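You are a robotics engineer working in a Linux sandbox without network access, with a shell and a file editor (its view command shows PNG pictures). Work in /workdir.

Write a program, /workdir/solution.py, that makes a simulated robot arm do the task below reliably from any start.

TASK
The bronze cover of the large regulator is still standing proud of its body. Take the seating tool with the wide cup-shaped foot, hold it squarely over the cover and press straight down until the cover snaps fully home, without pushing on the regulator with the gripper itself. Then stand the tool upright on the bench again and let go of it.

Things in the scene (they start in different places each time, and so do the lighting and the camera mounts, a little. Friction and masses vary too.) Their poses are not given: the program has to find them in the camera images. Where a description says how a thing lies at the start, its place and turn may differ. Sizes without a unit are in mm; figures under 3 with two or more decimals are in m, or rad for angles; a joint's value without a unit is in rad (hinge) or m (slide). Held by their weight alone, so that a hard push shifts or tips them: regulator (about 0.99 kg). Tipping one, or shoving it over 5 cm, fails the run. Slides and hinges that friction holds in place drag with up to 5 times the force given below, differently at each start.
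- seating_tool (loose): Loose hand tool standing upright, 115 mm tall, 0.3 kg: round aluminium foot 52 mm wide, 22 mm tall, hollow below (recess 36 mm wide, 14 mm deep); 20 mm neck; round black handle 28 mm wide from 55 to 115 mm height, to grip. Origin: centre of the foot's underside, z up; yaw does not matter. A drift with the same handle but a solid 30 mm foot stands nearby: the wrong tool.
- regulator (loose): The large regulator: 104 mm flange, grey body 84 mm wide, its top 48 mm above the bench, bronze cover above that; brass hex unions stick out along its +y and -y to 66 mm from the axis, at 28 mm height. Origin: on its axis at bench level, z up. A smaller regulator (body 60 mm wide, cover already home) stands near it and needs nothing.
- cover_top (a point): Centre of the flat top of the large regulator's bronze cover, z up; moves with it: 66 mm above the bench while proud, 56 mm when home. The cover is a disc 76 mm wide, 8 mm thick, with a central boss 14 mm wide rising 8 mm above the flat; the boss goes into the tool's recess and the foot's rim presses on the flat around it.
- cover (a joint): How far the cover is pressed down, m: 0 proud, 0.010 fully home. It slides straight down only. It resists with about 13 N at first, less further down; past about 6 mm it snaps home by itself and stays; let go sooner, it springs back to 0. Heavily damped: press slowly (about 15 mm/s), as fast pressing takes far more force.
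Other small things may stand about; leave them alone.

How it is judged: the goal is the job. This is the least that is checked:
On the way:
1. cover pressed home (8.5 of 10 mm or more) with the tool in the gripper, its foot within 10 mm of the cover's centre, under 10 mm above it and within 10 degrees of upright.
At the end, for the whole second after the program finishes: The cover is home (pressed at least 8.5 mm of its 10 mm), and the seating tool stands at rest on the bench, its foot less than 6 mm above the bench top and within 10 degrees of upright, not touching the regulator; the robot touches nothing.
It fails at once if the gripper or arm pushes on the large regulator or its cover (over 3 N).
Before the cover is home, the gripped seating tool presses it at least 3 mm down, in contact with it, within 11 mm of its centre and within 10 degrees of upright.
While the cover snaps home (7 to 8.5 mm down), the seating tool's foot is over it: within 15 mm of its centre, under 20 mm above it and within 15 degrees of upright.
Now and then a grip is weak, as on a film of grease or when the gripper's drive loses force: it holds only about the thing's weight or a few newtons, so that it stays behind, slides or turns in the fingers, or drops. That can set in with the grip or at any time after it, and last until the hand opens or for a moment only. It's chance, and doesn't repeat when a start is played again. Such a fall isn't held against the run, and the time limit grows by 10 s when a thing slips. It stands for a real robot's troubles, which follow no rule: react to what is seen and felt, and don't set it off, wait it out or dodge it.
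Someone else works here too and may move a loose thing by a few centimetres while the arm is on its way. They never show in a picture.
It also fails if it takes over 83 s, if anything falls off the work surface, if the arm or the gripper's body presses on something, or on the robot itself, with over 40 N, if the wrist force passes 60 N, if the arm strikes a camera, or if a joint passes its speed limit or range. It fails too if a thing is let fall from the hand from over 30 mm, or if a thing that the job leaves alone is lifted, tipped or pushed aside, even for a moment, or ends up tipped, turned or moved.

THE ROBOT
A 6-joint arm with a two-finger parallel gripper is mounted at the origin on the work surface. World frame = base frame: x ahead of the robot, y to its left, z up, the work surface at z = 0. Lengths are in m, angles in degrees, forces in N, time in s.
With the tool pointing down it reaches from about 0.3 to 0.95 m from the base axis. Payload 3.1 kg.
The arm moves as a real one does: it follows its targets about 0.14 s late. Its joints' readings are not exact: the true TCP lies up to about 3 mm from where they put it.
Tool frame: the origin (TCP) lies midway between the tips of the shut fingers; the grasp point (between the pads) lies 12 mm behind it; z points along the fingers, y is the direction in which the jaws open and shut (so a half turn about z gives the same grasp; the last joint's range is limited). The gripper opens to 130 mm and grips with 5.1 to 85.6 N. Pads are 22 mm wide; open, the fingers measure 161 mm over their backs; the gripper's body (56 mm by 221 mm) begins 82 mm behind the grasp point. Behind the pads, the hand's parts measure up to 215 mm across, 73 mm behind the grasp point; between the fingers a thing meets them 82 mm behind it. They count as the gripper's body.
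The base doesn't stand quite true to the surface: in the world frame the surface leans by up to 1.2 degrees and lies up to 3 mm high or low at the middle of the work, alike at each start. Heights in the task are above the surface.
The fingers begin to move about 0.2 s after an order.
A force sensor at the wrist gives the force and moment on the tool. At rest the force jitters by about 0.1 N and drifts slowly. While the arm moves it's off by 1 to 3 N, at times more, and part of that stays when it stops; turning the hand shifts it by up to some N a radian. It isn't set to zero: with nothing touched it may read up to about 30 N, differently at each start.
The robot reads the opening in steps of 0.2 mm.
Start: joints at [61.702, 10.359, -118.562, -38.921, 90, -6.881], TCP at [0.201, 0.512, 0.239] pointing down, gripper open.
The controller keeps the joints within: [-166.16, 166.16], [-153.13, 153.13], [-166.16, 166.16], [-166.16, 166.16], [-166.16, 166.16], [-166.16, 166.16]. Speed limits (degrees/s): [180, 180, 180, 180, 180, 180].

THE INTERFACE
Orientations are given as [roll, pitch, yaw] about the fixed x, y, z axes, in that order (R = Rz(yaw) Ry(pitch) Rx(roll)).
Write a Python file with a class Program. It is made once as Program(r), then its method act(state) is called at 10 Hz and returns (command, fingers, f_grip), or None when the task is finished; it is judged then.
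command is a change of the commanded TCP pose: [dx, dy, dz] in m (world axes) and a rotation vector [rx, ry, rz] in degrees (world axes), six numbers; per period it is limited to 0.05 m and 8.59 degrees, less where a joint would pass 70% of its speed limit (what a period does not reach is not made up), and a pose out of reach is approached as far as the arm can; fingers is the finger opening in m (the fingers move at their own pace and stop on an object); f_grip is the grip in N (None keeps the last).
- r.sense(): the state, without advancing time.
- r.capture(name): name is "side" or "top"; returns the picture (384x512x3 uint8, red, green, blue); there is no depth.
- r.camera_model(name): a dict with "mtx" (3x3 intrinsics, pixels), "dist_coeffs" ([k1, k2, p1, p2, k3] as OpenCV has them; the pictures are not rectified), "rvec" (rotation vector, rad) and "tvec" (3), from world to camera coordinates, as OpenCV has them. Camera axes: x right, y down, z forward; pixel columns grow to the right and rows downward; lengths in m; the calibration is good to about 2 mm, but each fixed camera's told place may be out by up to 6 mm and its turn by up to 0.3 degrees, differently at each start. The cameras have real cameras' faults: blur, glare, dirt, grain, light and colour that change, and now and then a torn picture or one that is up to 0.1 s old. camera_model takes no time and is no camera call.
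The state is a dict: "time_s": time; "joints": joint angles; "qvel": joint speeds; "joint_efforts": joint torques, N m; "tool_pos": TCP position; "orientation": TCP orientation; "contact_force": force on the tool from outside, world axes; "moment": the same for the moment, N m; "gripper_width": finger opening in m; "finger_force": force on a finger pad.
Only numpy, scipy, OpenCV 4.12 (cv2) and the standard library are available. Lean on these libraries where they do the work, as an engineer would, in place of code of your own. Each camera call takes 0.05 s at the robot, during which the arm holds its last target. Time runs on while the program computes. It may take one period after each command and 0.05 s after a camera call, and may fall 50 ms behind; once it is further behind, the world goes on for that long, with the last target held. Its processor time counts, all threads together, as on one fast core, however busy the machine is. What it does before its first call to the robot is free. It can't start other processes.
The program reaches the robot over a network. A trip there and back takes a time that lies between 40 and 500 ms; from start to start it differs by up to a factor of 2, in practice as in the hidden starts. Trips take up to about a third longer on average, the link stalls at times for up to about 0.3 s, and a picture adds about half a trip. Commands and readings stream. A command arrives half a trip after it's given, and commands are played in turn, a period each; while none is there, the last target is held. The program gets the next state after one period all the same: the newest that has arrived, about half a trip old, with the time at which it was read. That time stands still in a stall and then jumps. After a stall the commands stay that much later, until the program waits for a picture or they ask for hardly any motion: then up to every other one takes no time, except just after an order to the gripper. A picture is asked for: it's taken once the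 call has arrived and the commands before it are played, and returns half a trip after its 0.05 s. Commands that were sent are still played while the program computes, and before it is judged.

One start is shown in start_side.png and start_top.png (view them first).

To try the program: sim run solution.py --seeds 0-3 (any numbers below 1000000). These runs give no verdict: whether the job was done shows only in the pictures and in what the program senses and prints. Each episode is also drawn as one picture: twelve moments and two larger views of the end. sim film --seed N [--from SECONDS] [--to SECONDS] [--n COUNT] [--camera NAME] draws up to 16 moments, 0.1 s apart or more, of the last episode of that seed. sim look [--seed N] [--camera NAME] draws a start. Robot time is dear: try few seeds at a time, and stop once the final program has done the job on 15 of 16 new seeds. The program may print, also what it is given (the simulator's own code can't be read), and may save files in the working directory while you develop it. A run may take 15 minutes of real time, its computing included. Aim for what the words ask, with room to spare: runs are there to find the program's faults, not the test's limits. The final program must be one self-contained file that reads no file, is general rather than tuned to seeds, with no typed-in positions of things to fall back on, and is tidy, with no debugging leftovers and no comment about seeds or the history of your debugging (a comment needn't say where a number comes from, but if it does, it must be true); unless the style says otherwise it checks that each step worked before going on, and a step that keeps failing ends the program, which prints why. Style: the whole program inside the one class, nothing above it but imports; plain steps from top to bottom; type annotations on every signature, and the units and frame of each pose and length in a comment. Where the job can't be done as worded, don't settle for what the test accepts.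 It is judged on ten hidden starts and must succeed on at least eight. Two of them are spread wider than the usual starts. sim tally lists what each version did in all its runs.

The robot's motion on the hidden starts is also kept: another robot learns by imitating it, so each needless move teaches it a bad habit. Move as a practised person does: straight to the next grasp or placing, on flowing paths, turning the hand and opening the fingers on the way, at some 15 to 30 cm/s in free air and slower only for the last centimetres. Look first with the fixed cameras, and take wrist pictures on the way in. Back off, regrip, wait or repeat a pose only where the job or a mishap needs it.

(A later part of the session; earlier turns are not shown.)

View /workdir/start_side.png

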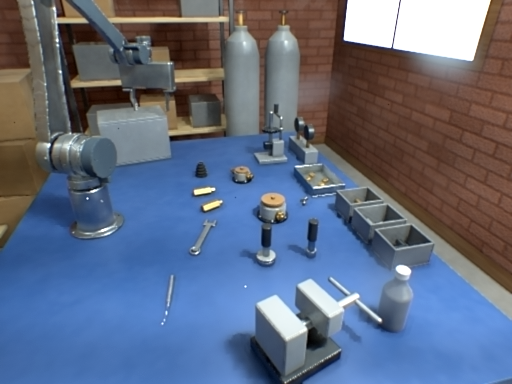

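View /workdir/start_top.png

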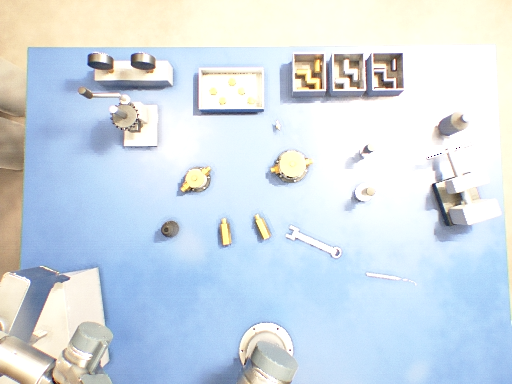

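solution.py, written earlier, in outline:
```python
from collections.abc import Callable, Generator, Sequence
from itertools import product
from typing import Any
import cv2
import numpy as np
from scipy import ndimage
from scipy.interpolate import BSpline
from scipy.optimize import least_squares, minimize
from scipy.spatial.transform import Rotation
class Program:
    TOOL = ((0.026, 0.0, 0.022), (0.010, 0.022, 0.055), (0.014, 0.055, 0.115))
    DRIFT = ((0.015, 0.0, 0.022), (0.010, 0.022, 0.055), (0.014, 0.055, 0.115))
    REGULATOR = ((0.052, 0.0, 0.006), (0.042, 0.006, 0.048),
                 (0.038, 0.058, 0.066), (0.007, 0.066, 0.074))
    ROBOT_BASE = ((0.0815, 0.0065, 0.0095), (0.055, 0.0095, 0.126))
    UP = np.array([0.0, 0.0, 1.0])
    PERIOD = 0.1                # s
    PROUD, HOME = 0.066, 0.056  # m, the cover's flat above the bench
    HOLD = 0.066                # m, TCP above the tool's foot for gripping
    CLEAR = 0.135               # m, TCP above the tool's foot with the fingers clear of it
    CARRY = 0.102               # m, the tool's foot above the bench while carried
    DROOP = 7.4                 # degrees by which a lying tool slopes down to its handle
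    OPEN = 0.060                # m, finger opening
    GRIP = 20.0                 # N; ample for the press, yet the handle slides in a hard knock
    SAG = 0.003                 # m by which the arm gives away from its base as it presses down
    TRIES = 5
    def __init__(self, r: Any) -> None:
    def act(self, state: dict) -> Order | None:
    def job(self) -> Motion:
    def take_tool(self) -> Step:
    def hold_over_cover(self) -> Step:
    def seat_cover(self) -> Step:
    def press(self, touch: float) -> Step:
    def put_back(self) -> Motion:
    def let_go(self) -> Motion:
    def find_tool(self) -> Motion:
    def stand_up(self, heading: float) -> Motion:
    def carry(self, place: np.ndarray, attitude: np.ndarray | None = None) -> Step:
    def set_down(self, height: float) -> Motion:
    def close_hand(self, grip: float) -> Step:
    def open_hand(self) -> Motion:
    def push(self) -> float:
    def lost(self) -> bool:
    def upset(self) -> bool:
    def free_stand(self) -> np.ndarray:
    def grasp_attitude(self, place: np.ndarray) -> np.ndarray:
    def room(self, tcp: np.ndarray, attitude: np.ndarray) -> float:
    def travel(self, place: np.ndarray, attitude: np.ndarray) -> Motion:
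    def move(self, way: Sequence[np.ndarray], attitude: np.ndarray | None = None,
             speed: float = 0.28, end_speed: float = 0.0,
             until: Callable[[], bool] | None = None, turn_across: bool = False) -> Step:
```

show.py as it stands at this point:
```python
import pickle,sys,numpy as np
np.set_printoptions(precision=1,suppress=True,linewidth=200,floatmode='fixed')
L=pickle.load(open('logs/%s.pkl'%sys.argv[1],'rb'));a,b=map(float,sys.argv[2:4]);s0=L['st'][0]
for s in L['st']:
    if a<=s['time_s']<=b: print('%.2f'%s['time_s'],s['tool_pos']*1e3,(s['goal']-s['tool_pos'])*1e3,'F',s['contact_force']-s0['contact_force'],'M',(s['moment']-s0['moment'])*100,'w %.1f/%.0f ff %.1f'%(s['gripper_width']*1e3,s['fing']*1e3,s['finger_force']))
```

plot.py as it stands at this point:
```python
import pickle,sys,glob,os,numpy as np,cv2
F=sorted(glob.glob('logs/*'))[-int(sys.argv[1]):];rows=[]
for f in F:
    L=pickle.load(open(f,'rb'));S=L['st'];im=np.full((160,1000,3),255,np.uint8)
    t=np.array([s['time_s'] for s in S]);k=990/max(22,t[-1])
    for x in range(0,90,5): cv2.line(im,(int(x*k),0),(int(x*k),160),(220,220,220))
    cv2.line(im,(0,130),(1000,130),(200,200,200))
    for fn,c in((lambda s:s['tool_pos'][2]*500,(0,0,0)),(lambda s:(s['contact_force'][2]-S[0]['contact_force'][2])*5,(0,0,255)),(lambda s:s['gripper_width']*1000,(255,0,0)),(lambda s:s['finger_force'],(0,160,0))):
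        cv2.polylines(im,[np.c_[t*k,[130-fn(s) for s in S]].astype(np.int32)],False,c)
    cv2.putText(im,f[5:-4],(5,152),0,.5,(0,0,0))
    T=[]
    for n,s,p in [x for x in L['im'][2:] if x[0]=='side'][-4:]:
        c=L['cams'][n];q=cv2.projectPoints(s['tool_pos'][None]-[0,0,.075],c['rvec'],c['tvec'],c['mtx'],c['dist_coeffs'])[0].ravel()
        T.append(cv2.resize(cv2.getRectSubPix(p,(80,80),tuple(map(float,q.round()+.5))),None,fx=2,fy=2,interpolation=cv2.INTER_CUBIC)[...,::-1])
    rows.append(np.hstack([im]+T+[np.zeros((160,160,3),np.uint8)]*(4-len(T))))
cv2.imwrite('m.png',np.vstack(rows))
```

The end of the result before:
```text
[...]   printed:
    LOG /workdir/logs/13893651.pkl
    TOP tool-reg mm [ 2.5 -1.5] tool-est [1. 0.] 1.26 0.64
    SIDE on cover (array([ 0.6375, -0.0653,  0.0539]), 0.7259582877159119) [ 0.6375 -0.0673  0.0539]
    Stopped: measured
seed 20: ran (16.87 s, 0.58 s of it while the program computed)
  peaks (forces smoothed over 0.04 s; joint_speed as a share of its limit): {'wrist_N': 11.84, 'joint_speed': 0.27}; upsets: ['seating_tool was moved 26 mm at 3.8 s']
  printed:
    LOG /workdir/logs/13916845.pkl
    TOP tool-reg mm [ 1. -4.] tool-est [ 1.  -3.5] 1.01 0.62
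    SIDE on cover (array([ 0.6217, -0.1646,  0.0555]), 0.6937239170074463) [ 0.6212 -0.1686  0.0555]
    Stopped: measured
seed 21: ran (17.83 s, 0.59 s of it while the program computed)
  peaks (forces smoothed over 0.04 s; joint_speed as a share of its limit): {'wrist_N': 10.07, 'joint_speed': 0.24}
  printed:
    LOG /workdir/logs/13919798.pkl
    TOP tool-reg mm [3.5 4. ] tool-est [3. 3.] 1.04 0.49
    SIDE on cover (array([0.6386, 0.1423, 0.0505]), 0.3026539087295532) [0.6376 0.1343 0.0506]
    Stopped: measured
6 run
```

```bash
cd /workdir; cat > inj.txt <<'E'
_Q=Program
class Program(_Q):
    n=0;done=False
    def act(s,st):
        if s.n and not s.done: st=dict(st,finger_force=20.)
        o=super().act(st)
        if o is None or s.done: return o
        c,f,g=o;p=st['tool_pos'];d=s.apart(p,s.regulator)
        if f>0:
            s.done=s.n>0;return o
        trig={'stay':True,'press':s.pressed and p[2]<s.regulator[2]+.139,'drop':p[2]>.15 and s.apart(p,s.stands[-1])>.01,
              'edge':p[2]>.15 and s.apart(s.goal,s.regulator)<.11,'hover':d<.01,'back':s.seated and d>.04,'backedge':s.seated and s.apart(s.goal,s.regulator)>.004,'low':s.seated and s.goal[2]<.11}[MODE]
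        if trig or s.n:
            if not s.n: print('INJECT',MODE,st['time_s'])
            s.n+=1;f=.0295
            if MODE=='stay': s.done=s.goal[2]>.12
            elif MODE!='press': s.done=s.n>=3
        return c,f,g
E
cat > inj.sh <<'E'
(cat solution.py wrap.txt; echo "MODE='$1'"; cat inj.txt) > dev_$1.py; sim run dev_$1.py --seeds $2
E
bash inj.sh stay 0; bash inj.sh press 1; bash inj.sh drop 6; bash inj.sh edge 8; bash inj.sh hover 7; bash inj.sh back 2; bash inj.sh backedge 13; bash inj.sh low 3; python3 plot.py 8
```

View /workdir/m.png

```text
seed 0: ran (26.77 s, 0.57 s of it while the program computed)
  peaks (forces smoothed over 0.04 s; joint_speed as a share of its limit): {'wrist_N': 15.48, 'joint_speed': 0.27}
  printed:
    LOG /workdir/logs/14020919.pkl
    INJECT stay 5.2083
    The grip did not hold: taking the tool again
    The grip did not hold: taking the tool again
    Done: the cover is home and the tool stands on the bench
seed 0 drawn, picture: /workdir/pics/film_63_0.png
1 run
seed 1: ran (22.93 s, 0.61 s of it while the program computed)
  peaks (forces smoothed over 0.04 s; joint_speed as a share of its limit): {'wrist_N': 11.45, 'joint_speed': 0.2}
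  printed:
    LOG /workdir/logs/14060396.pkl
    INJECT press 9.5333
    The handle slid through the fingers: gripping it afresh
    Done: the cover is home and the tool stands on the bench
seed 1 drawn, picture: /workdir/pics/film_64_1.png
1 run
seed 6: ran (73.13 s, 9.58 s of it while the program computed)
  peaks (forces smoothed over 0.04 s; joint_speed as a share of its limit): {'wrist_N': 56.58, 'joint_speed': 0.7}
  printed:
    LOG /workdir/logs/14086509.pkl
    The grip did not hold: taking the tool again
    INJECT drop 10.8667
    The tool is not where it should be: searching the bench
    The tool has fallen over: standing it up
    The tool is not where it should be: searching the bench
    The tool has fallen over: standing it up
    The tool is not where it should be: searching the bench
    The tool has fallen over: standing it up
    The grip did not hold: taking the tool again
    The grip did not hold: taking the tool again
    The grip did not hold: taking the tool again
    The grip did not hold: taking the tool again
    Stopped: the tool keeps being missed or slipping
seed 6 drawn, picture: /workdir/pics/film_65_6.png
1 run
seed 8: stopped at 18.92 s: the arm or the gripper's body pressed on something with over 40 N (18.92 s, 3.15 s of it while the program computed)
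  peaks (forces smoothed over 0.04 s; joint_speed as a share of its limit): {'wrist_N': 4.6, 'joint_speed': 0.68}; upsets: ['seating_tool was moved 16 mm at 4.6 s']
  printed:
    LOG /workdir/logs/14218603.pkl
    INJECT edge 8.8833
    The tool is not where it should be: searching the bench
    The tool has fallen over: standing it up
seed 8 drawn, picture: /workdir/pics/film_66_8.png
1 run
seed 7: ran (17.7 s, 0.63 s of it while the program computed)
  peaks (forces smoothed over 0.04 s; joint_speed as a share of its limit): {'wrist_N': 13.92, 'joint_speed': 0.24}
  printed:
    LOG /workdir/logs/14250728.pkl
    INJECT hover 9.1167
    Done: the cover is home and the tool stands on the bench
seed 7 drawn, picture: /workdir/pics/film_67_7.png
1 run
seed 2: ran (27.99 s, 8.78 s of it while the program computed)
  peaks (forces smoothed over 0.04 s; joint_speed as a share of its limit): {'wrist_N': 13.68, 'joint_speed': 0.22}; upsets: ['seating_tool was moved 19 mm at 4.4 s']
  printed:
    LOG /workdir/logs/14277675.pkl
    INJECT back 12.3083
    The tool is not where it should be: searching the bench
    Stopped: the tool is nowhere to be seen
seed 2 drawn, picture: /workdir/pics/film_68_2.png
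1 run
seed 13: ran (21.73 s, 3.57 s of it while the program computed)
  peaks (forces smoothed over 0.04 s; joint_speed as a share of its limit): {'wrist_N': 9.91, 'joint_speed': 0.22}; upsets: ['seating_tool was moved 32 mm at 4.1 s']
  printed:
    LOG /workdir/logs/14328162.pkl
    INJECT backedge 12.325
    The tool is not where it should be: searching the bench
    The tool has fallen over: standing it up
    Stopped: the fallen tool lies where the hand cannot get at it
seed 13 drawn, picture: /workdir/pics/film_69_13.png
1 run
seed 3: ran (16.16 s, 0.58 s of it while the program computed)
  peaks (forces smoothed over 0.04 s; joint_speed as a share of its limit): {'wrist_N': 18.19, 'joint_speed': 0.23}; upsets: ['seating_tool was moved 25 mm at 4.0 s']
  printed:
    LOG /workdir/logs/14360649.pkl
    INJECT low 12.425
    Done: the cover is home and the tool stands on the bench
seed 3 drawn, picture: /workdir/pics/film_70_3.png
1 run
```

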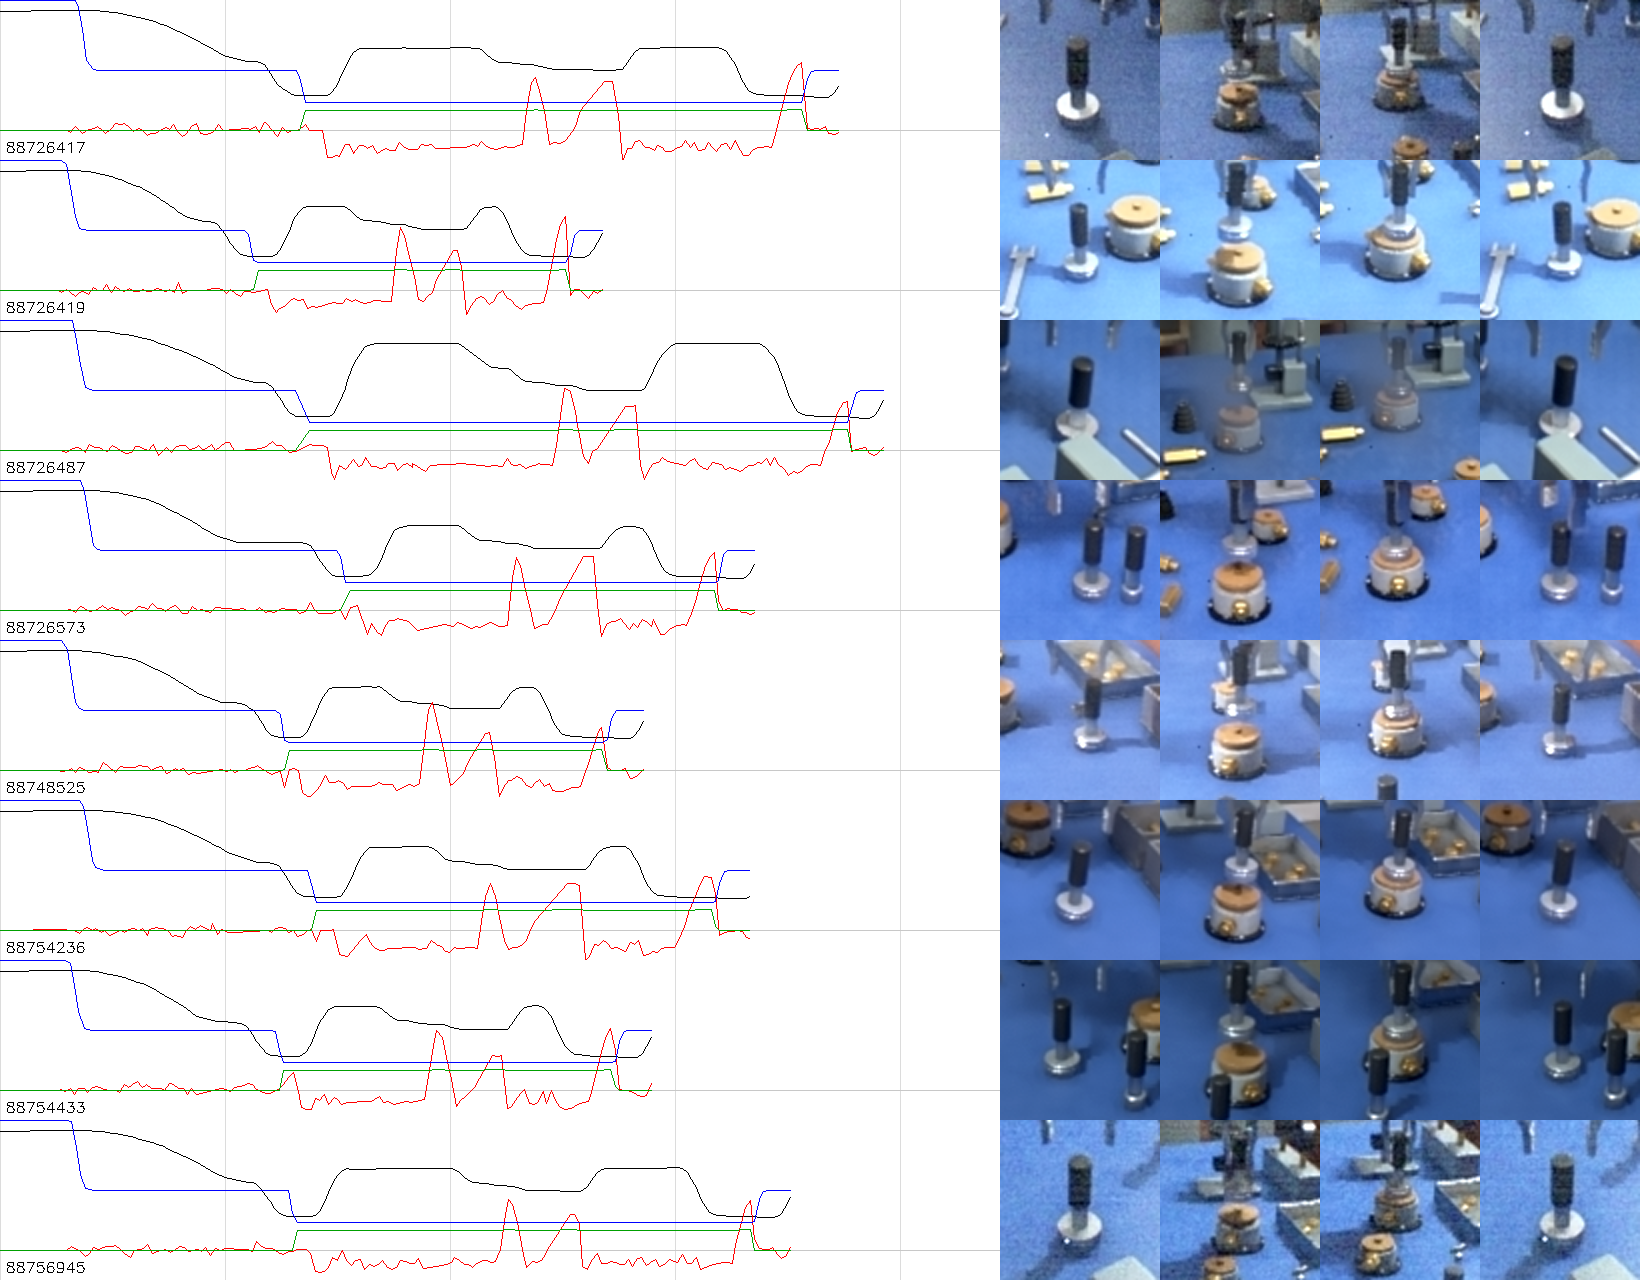

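```bash
cd /workdir; sed -i "s|sorted(glob.glob('logs/\*'))\[-|sorted(glob.glob('logs/*'),key=os.path.getmtime)[-|" plot.py; python3 plot.py 8; python3 - <<'E'
import pickle,numpy as np
np.set_printoptions(precision=0,suppress=True,linewidth=200)
for f,a,b in(('14086509',17,32),('14218603',15,20)):
    L=pickle.load(open('logs/%s.pkl'%f,'rb'));print(f)
    for s in L['st'][::5]:
        if a<s['time_s']<b: print('%.1f'%s['time_s'],s['tool_pos']*1e3,s['goal']*1e3,s['orientation'],s['joints'],round(s['gripper_width']*1e3),s['contact_force']-L['st'][0]['contact_force'])
E
```

View /workdir/m.png

View /workdir/pics/film_65_6.png

View /workdir/pics/film_66_8.png

```text
14086509
18.7 [412. 366. 239.] [411. 352. 238.] [180.  -0.  69.] [  35.   10. -119.  -39.   90.  -34.] 60 [0. 0. 0.]
19.2 [415. 327. 236.] [421. 231. 226.] [180.   5.  75.] [  33.    9. -118.  -34.   87.  -42.] 60 [-2.  1. -1.]
19.7 [427. 197. 219.] [432. 100. 192.] [180.  21.  96.] [  27.    7. -125.  -34.   70.  -67.] 60 [-0.  1.  1.]
20.1 [439.  81. 182.] [439.   3. 152.] [180.  37. 115.] [  21.   15. -146.  -74.   53.  -95.] 60 [-0.  0.  1.]
20.7 [445.  26. 157.] [440.  -1. 118.] [179.  44. 123.] [  16.   37. -157. -122.   49. -115.] 60 [-1.  0. -1.]
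21.2 [447.  24. 120.] [443.  -5.  69.] [179.  45. 124.] [  15.   50. -157. -136.   49. -116.] 60 [-2. -0. -1.]
21.7 [450.  19.  71.] [453. -17.  23.] [179.  45. 124.] [  15.   63. -156. -148.   49. -117.] 60 [-0. -0.  0.]
22.2 [460.   5.  26.] [458. -23.  14.] [179.  45. 124.] [  12.   72. -151. -155.   50. -120.] 60 [-1.  0.  1.]
22.7 [461.  -0.  20.] [458. -23.  27.] [179.  45. 124.] [  11.   73. -151. -156.   50. -120.] 26 [-1. -1. -0.]
23.2 [461.   1.  43.] [458. -23. 150.] [179.  44. 123.] [  11.   69. -153. -153.   50. -120.] 26 [-1. -1. -5.]
23.7 [459.   0. 166.] [459. -26. 204.] [179.  44. 124.] [  11.   38. -156. -125.   50. -120.] 26 [-0.  0. -2.]
24.2 [460.  -5. 205.] [ 494. -103.  204.] [180.  41. 123.] [  10.   23. -153. -106.   53. -121.] 26 [-2.  2. -3.]
24.7 [498. -85. 204.] [ 533. -191.  204.] [-178.   11.  115.] [ -12.   10. -133.  -58.   80. -127.] 26 [-1.  1. -3.]
25.2 [ 536. -171.  206.] [ 571. -276.  205.] [-176.  -20.  105.] [ -29.   19. -105.  -17.  101. -137.] 26 [ 1.  1. -2.]
25.7 [ 572. -253.  207.] [ 576. -288.  182.] [-174.  -49.   94.] [ -40.   37.  -73.   23.  117. -148.] 25 [ 1. -2. -3.]
26.2 [ 579. -264.  182.] [ 576. -288.  126.] [-174.  -53.   93.] [ -41.   41.  -71.   24.  119. -150.] 25 [-0. -0. -3.]
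26.7 [ 579. -264.  126.] [ 576. -288.   81.] [-174.  -53.   93.] [ -42.   44.  -75.   17.  119. -150.] 25 [-0.  1. -2.]
27.2 [ 588. -268.   97.] [ 576. -288.   80.] [-176.  -52.   93.] [ -42.   46.  -77.   12.  120. -150.] 25 [ 7. -4. 34.]
27.7 [ 580. -265.   86.] [ 579. -307.  102.] [-174.  -53.   93.] [ -42.   46.  -77.   12.  119. -150.] 60 [-0.  0.  0.]
28.2 [ 583. -287.  117.] [ 582. -325.  172.] [-174.  -53.   93.] [ -43.   47.  -71.   19.  119. -151.] 60 [ 0.  1. -1.]
29.3 [ 584. -301.  187.] [ 573. -262.  210.] [-174.  -52.   93.] [ -43.   43.  -65.   28.  118. -151.] 60 [-0. -1.  0.]
29.8 [ 572. -205.  224.] [ 554. -129.  228.] [-175.  -43.   92.] [ -37.   28.  -86.    9.  118. -140.] 60 [ 0. -0.  1.]
30.2 [554. -76. 238.] [535.   4. 235.] [-176.  -31.   91.] [ -26.   16. -106.  -13.  116. -122.] 60 [-1.  1.  1.]
30.8 [534.  64. 244.] [516. 137. 238.] [-177.  -19.   89.] [  -8.    9. -118.  -31.  108.  -99.] 60 [-0. -1. -1.]
31.2 [515. 187. 246.] [505. 215. 238.] [-177.   -8.   88.] [   9.    9. -118.  -37.   98.  -78.] 60 [-0.  1. -1.]
14218603
16.9 [202. 511. 238.] [224. 437. 234.] [180.  -0.  68.] [  62.   10. -119.  -40.   90.   -7.] 60 [-0.  2. -0.]
17.4 [227. 435. 233.] [265. 311. 207.] [180. -11.  56.] [  55.    4. -137.  -62.   90.   -1.] 60 [0. 1. 0.]
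17.9 [265. 323. 209.] [303. 194. 162.] [180. -26.  38.] [  43.   15. -162. -113.   87.    5.] 60 [-0. -0. -0.]
```

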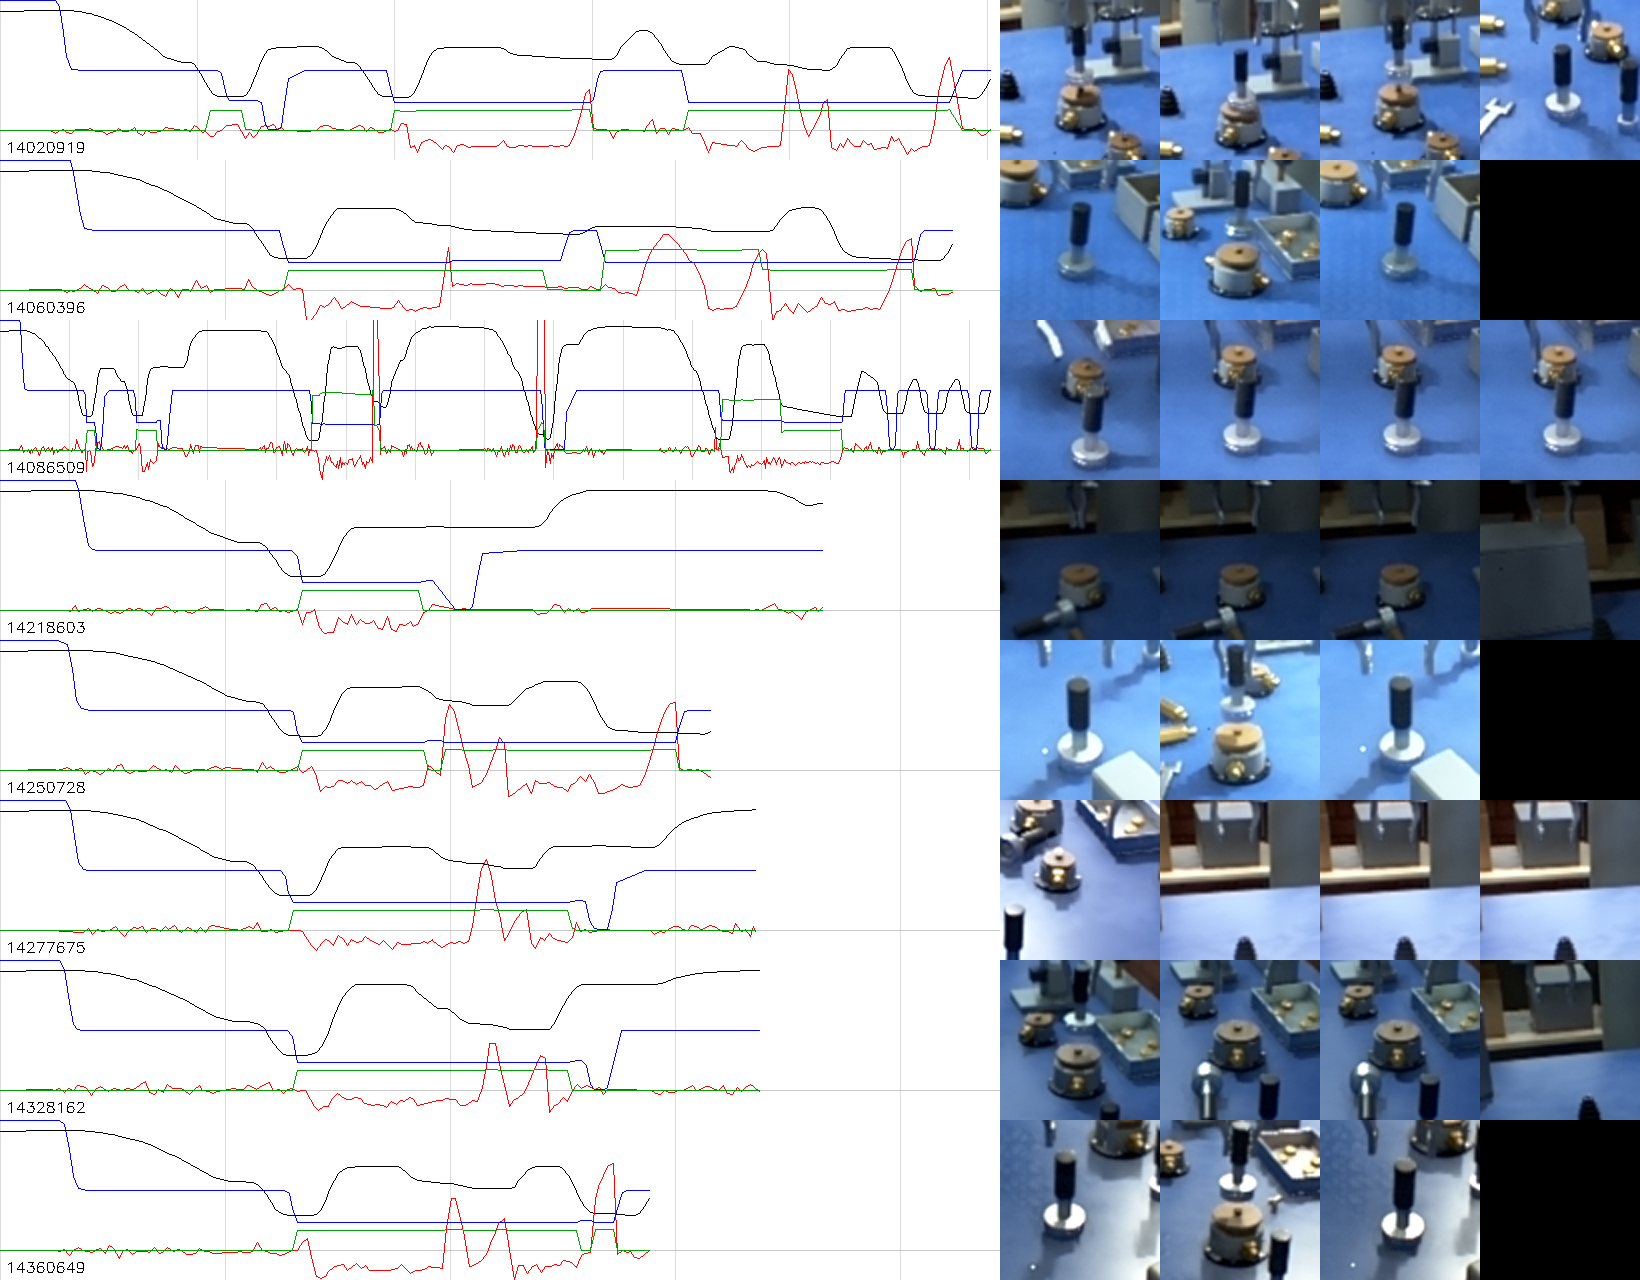

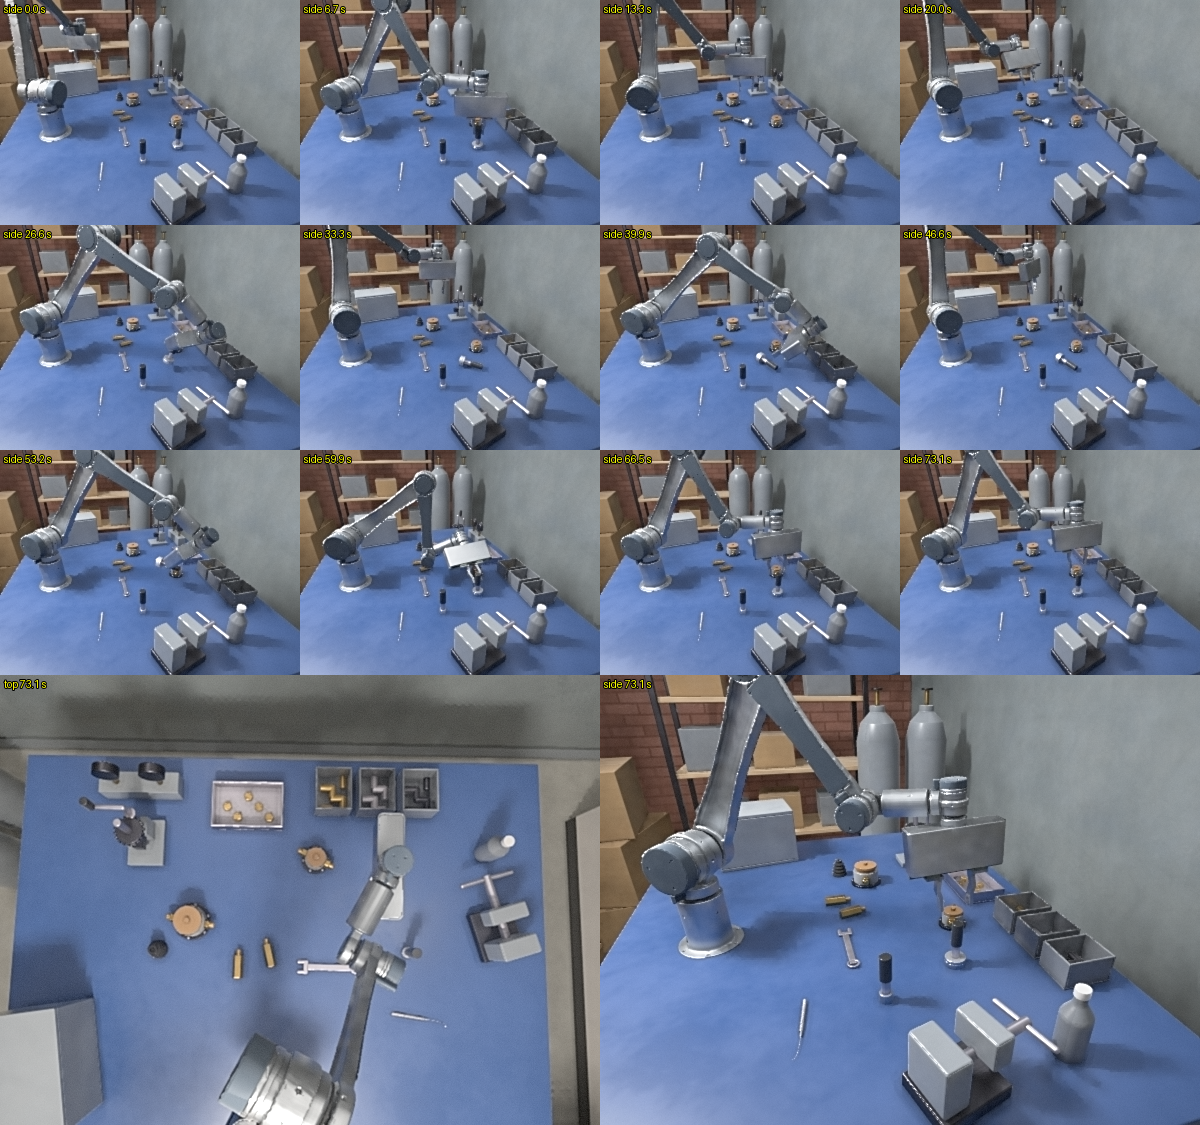

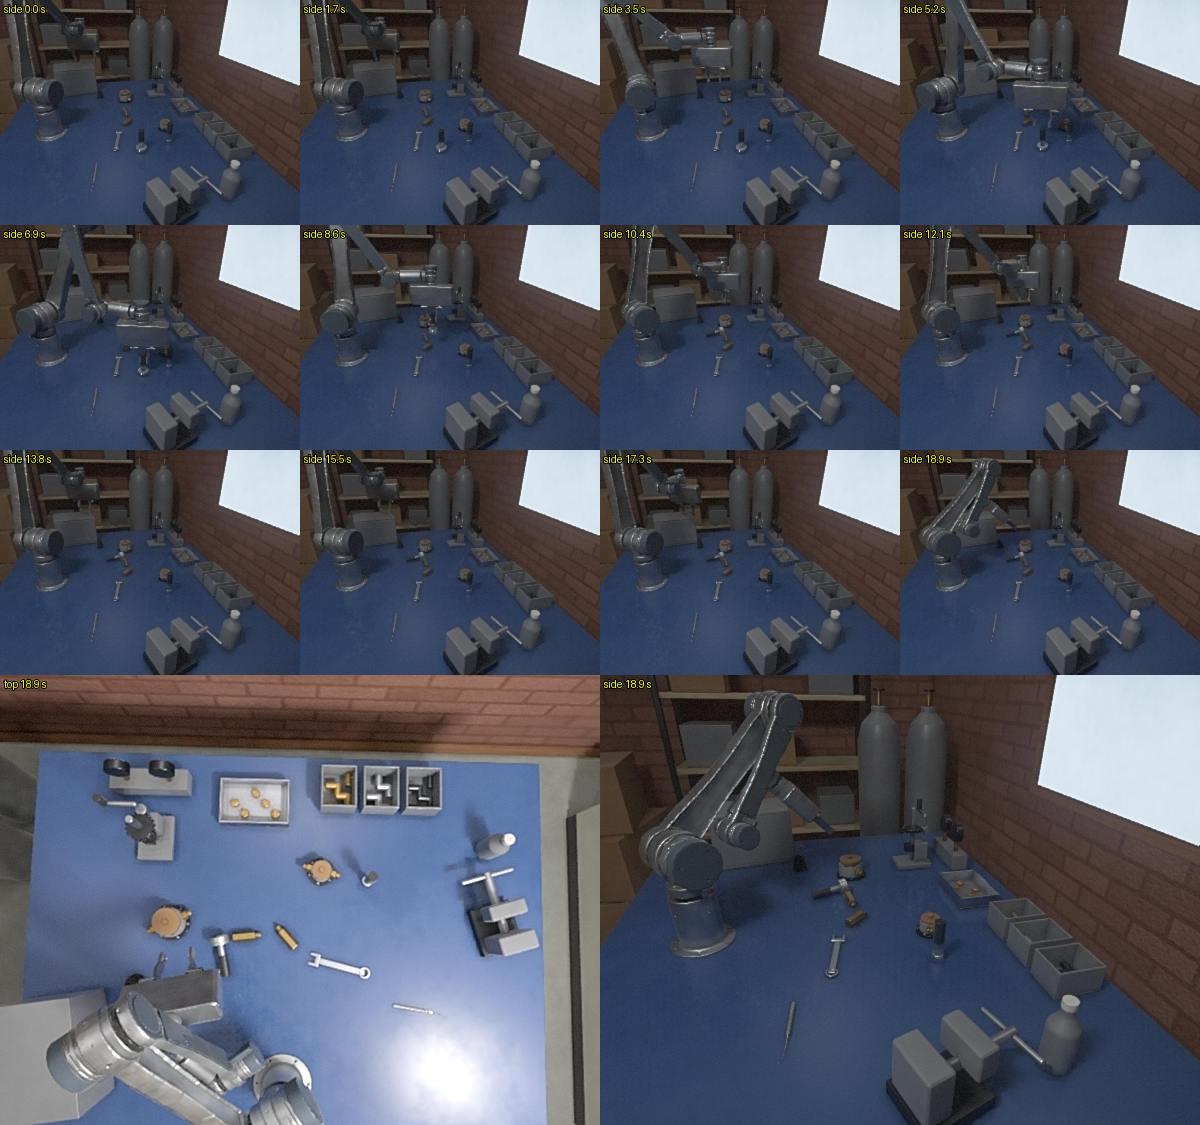

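```bash
cd /workdir; python3 show.py 14020919 9.5 15.5 | cut -c1-80 | awk 'NR%2'; cat > t6.py <<'E'
from solution import *
import pickle,glob,os,time
np.set_printoptions(precision=3,suppress=True,linewidth=200)
class R:
    def __init__(s,c,st,im): s.c,s.st,s.im=c,st,im
    def sense(s): return s.st
    def camera_model(s,n): return s.c[n]
    def capture(s,n): return s.im[n]
def load(f):
    L=pickle.load(open(f,'rb'));r=R(L['cam0'],L['st'][0],{n:i for n,_,i in L['im'][:2]});p=Program(r);p.survey();return L,r,p
if __name__=='__main__':
  for f in sorted(glob.glob('logs/*'),key=os.path.getmtime)[15:]:
    L,r,p=load(f)
    for n,s,im in L['im']:
        if s['finger_force']>5 and s['tool_pos'][2]>.15:
            r.im['side']=im;e=p.look('side');g=p.regulator+[0,0,.168]
            drops,sw=np.mgrid[-0.012:0.046:0.001,-0.005:0.0055:0.001].reshape(2,-1);foot=g-[0,0,.066]
            sc=p.score('side',e,p.TOOL,foot,foot+np.c_[sw,0*sw,-drops]);i=sc.argmax()
            print(f,(s['tool_pos']-g)*1e3,'drop %.0f side %.0f  %.2f  far %.2f'%(drops[i]*1e3,sw[i]*1e3,sc[i],sc[drops>.01].max()))
  rows=[]
  for f in('14086509','14218603','14277675','14328162'):
    L,r,p=load('logs/%s.pkl'%f);k=[i for i,x in enumerate(L['im']) if x[0]=='top'][1]
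    r.im={n:i for n,_,i in L['im'][k:k+2]};V={n:p.look(n) for n in r.im};M=p.lying_matches(V,p.bench_grid());print(f,[(round(float(a),2),b,round(c)) for a,b,c in M])
    _,q,h=max(M,key=lambda m:m[0]);row=[]
    for n in V:
        c=p.project(p.cameras[n],q if f!='14277675' else p.regulator-[0,.08,0])[0].astype(int)-45
        im=cv2.resize(r.im[n][c[1]:c[1]+90,c[0]:c[0]+90],None,fx=4,fy=4,interpolation=cv2.INTER_CUBIC)
        for x in (p.outline(p.cameras[n],p.TOOL,q,p.direction(h,-7.4))[0]-c+.5)*4: cv2.circle(im,(int(x[0]),int(x[1])),0,(255,0,0))
        row.append(im)
    rows.append(np.vstack(row))
  cv2.imwrite('m.png',np.hstack(rows)[...,::-1])
E
OPENBLAS_NUM_THREADS=1 python3 t6.py
```

View /workdir/m.png

```text
9.59 [ 457.5 -158.1   71.2] [-1.2 -0.3 -5.9] F [ 0.4  0.1 -0.4] M [2.2 5.2 1.4] 
9.79 [ 458.0 -158.3   66.1] [-1.6 -0.1 -0.8] F [-0.2 -0.0 -0.1] M [0.2 3.6 0.9] 
9.99 [ 457.9 -158.3   66.0] [-1.6 -0.1  2.8] F [-0.8  0.1 -0.3] M [ 2.0  6.2 -0.
10.18 [ 457.9 -158.4   65.9] [-1.6 -0.0 30.5] F [-0.6  0.4  1.3] M [16.3 29.6  1
10.39 [ 456.4 -157.7   67.2] [ 0.7  2.0 73.7] F [ 0.0  0.4 -3.4] M [-1.0 -1.3  0
10.58 [ 455.6 -157.3   87.9] [10.7 33.5 75.4] F [-0.5  0.0 -4.5] M [0.6 7.4 0.2]
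10.80 [ 457.5 -155.5  132.6] [24.1 84.9 32.7] F [-1.1 -2.4 -2.1] M [-15.8   5.8 
10.98 [ 464.3 -132.1  157.0] [ 32.6 115.0   8.3] F [-0.4 -1.9 -2.2] M [-18.3  10
11.20 [479.3 -78.7 163.9] [ 32.9 115.1   1.5] F [-1.9  0.9 -3.9] M [-0.1 12.8 -0
11.38 [493.5 -30.0 165.0] [ 34.0 119.9   0.3] F [-0.4 -0.3 -3.5] M [1.3 6.3 0.1]
11.60 [510.2  27.7 165.0] [ 31.6 112.2   0.3] F [-0.8 -0.1 -3.2] M [-0.6  6.7  0
11.78 [524.3  76.6 165.0] [25.1 89.9  0.3] F [ 0.2 -1.0 -3.1] M [-0.7  4.2  0.5]
11.98 [538.4 129.0 165.0] [12.0 40.8 -2.7] F [ 0.7  0.9 -3.3] M [-0.6 -5.0  1.3]
12.53 [551.7 169.6 165.7] [ -1.3   0.2 -13.3] F [-0.1  0.4 -3.2] M [0.3 3.9 0.2]
12.74 [553.5 169.3 162.7] [ -3.1   0.6 -13.8] F [ 0.4  0.2 -2.0] M [ 3.0 -3.1  0
12.93 [552.5 169.2 153.5] [-2.1  0.7 -5.6] F [-0.2 -0.1 -3.6] M [1.3 5.4 0.4] w 
13.13 [552.2 169.5 149.6] [-1.8  0.3 -2.8] F [-0.1  0.2 -3.1] M [ 0.0  4.7 -0.4]
13.33 [552.1 169.7 148.5] [-1.7  0.1 -2.7] F [-0.4 -0.1 -3.3] M [-0.2  5.2  0.4]
13.54 [552.0 169.8 147.4] [-1.6  0.0 -2.5] F [-0.5  0.4 -3.2] M [-0.7  6.0  1.2]
13.74 [552.0 169.8 146.3] [-1.6  0.0 -2.5] F [-0.1  0.0 -3.3] M [-0.4  4.3  0.3]
13.93 [552.0 169.8 145.4] [-1.6 -0.0 -2.5] F [-0.4  0.2 -3.1] M [-1.1  4.9  0.4]
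14.13 [552.0 169.8 144.4] [-1.6 -0.0 -2.5] F [-0.3  0.3 -3.3] M [ 0.4  5.7 -0.8]
14.34 [552.0 169.8 143.3] [-1.6 -0.0 -2.5] F [-0.3  0.1 -3.2] M [0.0 5.4 0.9] w 
14.53 [552.1 169.9 142.6] [-1.7 -0.1 -2.7] F [-0.4  0.0 -1.5] M [-0.5 15.0  0.4]
14.73 [552.8 170.2 142.4] [-2.4 -0.4 -2.6] F [-1.3 -0.5  3.8] M [-5.8 48.4  2.2]
14.94 [553.3 170.5 142.3] [-2.9 -0.7 -2.5] F [-2.0 -1.0  8.1] M [-11.0  79.3   3
15.12 [552.5 169.8 140.8] [-2.1  0.0  2.3] F [-0.5  0.1  0.1] M [-2.0  4.4  0.0]
15.32 [552.4 169.8 140.6] [-2.0  0.0 28.5] F [-0.3 -0.0  0.1] M [-0.5  5.5  0.4]
logs/88726419.pkl [-0.155  0.386  0.235] drop 1 side -5  0.64  far 0.24
logs/88726573.pkl [ 2.474 -0.276  0.75 ] drop 1 side 5  0.46  far 0.22
logs/88726417.pkl [ 0.721 -0.771  0.361] drop 0 side 0  0.42  far 0.17
logs/88726487.pkl [1.642 0.286 2.141] drop -12 side 1  0.45  far 0.20
logs/88748525.pkl [2.915 0.462 0.493] drop 2 side 5  0.40  far 0.20
logs/88754433.pkl [-0.445  1.916 -0.037] drop -1 side -5  0.58  far 0.16
logs/88754236.pkl [ 1.611 -0.06   0.39 ] drop 2 side 3  0.82  far 0.39
logs/88756945.pkl [ 0.386 -0.636  0.337] drop 3 side -2  0.36  far 0.19
logs/13893664.pkl [2.623 0.583 0.449] drop 3 side 5  0.40  far 0.22
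logs/13893823.pkl [ 2.734 -1.026  0.527] drop 1 side 5  0.48  far 0.26
logs/13893667.pkl [ 0.554 -1.04   0.284] drop 0 side 0  0.43  far 0.24
logs/13893651.pkl [1.629 0.125 0.332] drop 2 side 3  0.79  far 0.39
logs/13916845.pkl [-0.534  2.027 -0.167] drop 0 side -5  0.58  far 0.14
logs/13919798.pkl [ 0.258 -1.242  0.364] drop -1 side 1  0.33  far 0.15
logs/14020919.pkl [ 0.333 -0.884  0.15 ] drop 15 side 0  0.53  far 0.53
logs/14020919.pkl [3.098 1.082 0.525] drop 4 side 4  0.56  far 0.40
logs/14060396.pkl [ 1.546 -0.051  0.345] drop 3 side 4  0.50  far 0.30
logs/14250728.pkl [ 1.3   -0.829  0.14 ] drop 4 side 2  0.68  far 0.34
logs/14277675.pkl [ 0.791 -0.508  0.731] drop 2 side 2  0.34  far 0.18
logs/14328162.pkl [ 1.908 -0.336  2.564] drop -9 side 3  0.67  far 0.22
logs/14360649.pkl [0.391 0.106 0.263] drop 3 side -2  0.82  far 0.29
14086509 [(1.03, array([ 0.502, -0.081,  0.028]), 128), (1.02, array([ 0.502, -0.081,  0.028]), 127), (0.8, array([ 0.496, -0.084,  0.028]), 115), (0.61, array([0.838, 0.312, 0.024]), 83)]
14218603 [(1.07, array([0.411, 0.189, 0.027]), -168), (0.88, array([0.407, 0.203, 0.027]), -163), (0.66, array([0.619, 0.343, 0.023]), 1), (1.03, array([0.412, 0.189, 0.027]), -173)]
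14277675 [(0.83, array([0.842, 0.272, 0.023]), 84), (0.78, array([0.828, 0.302, 0.023]), 94), (0.82, array([0.534, 0.015, 0.028]), 38), (0.82, array([0.534, 0.013, 0.028]), 28)]
14328162 [(1.22, array([ 0.551, -0.089,  0.025]), -105), (0.72, array([0.651, 0.399, 0.016]), 49), (0.74, array([0.445, 0.305, 0.018]), 116), (0.8, array([ 0.572, -0.099,  0.025]), -117)]
```

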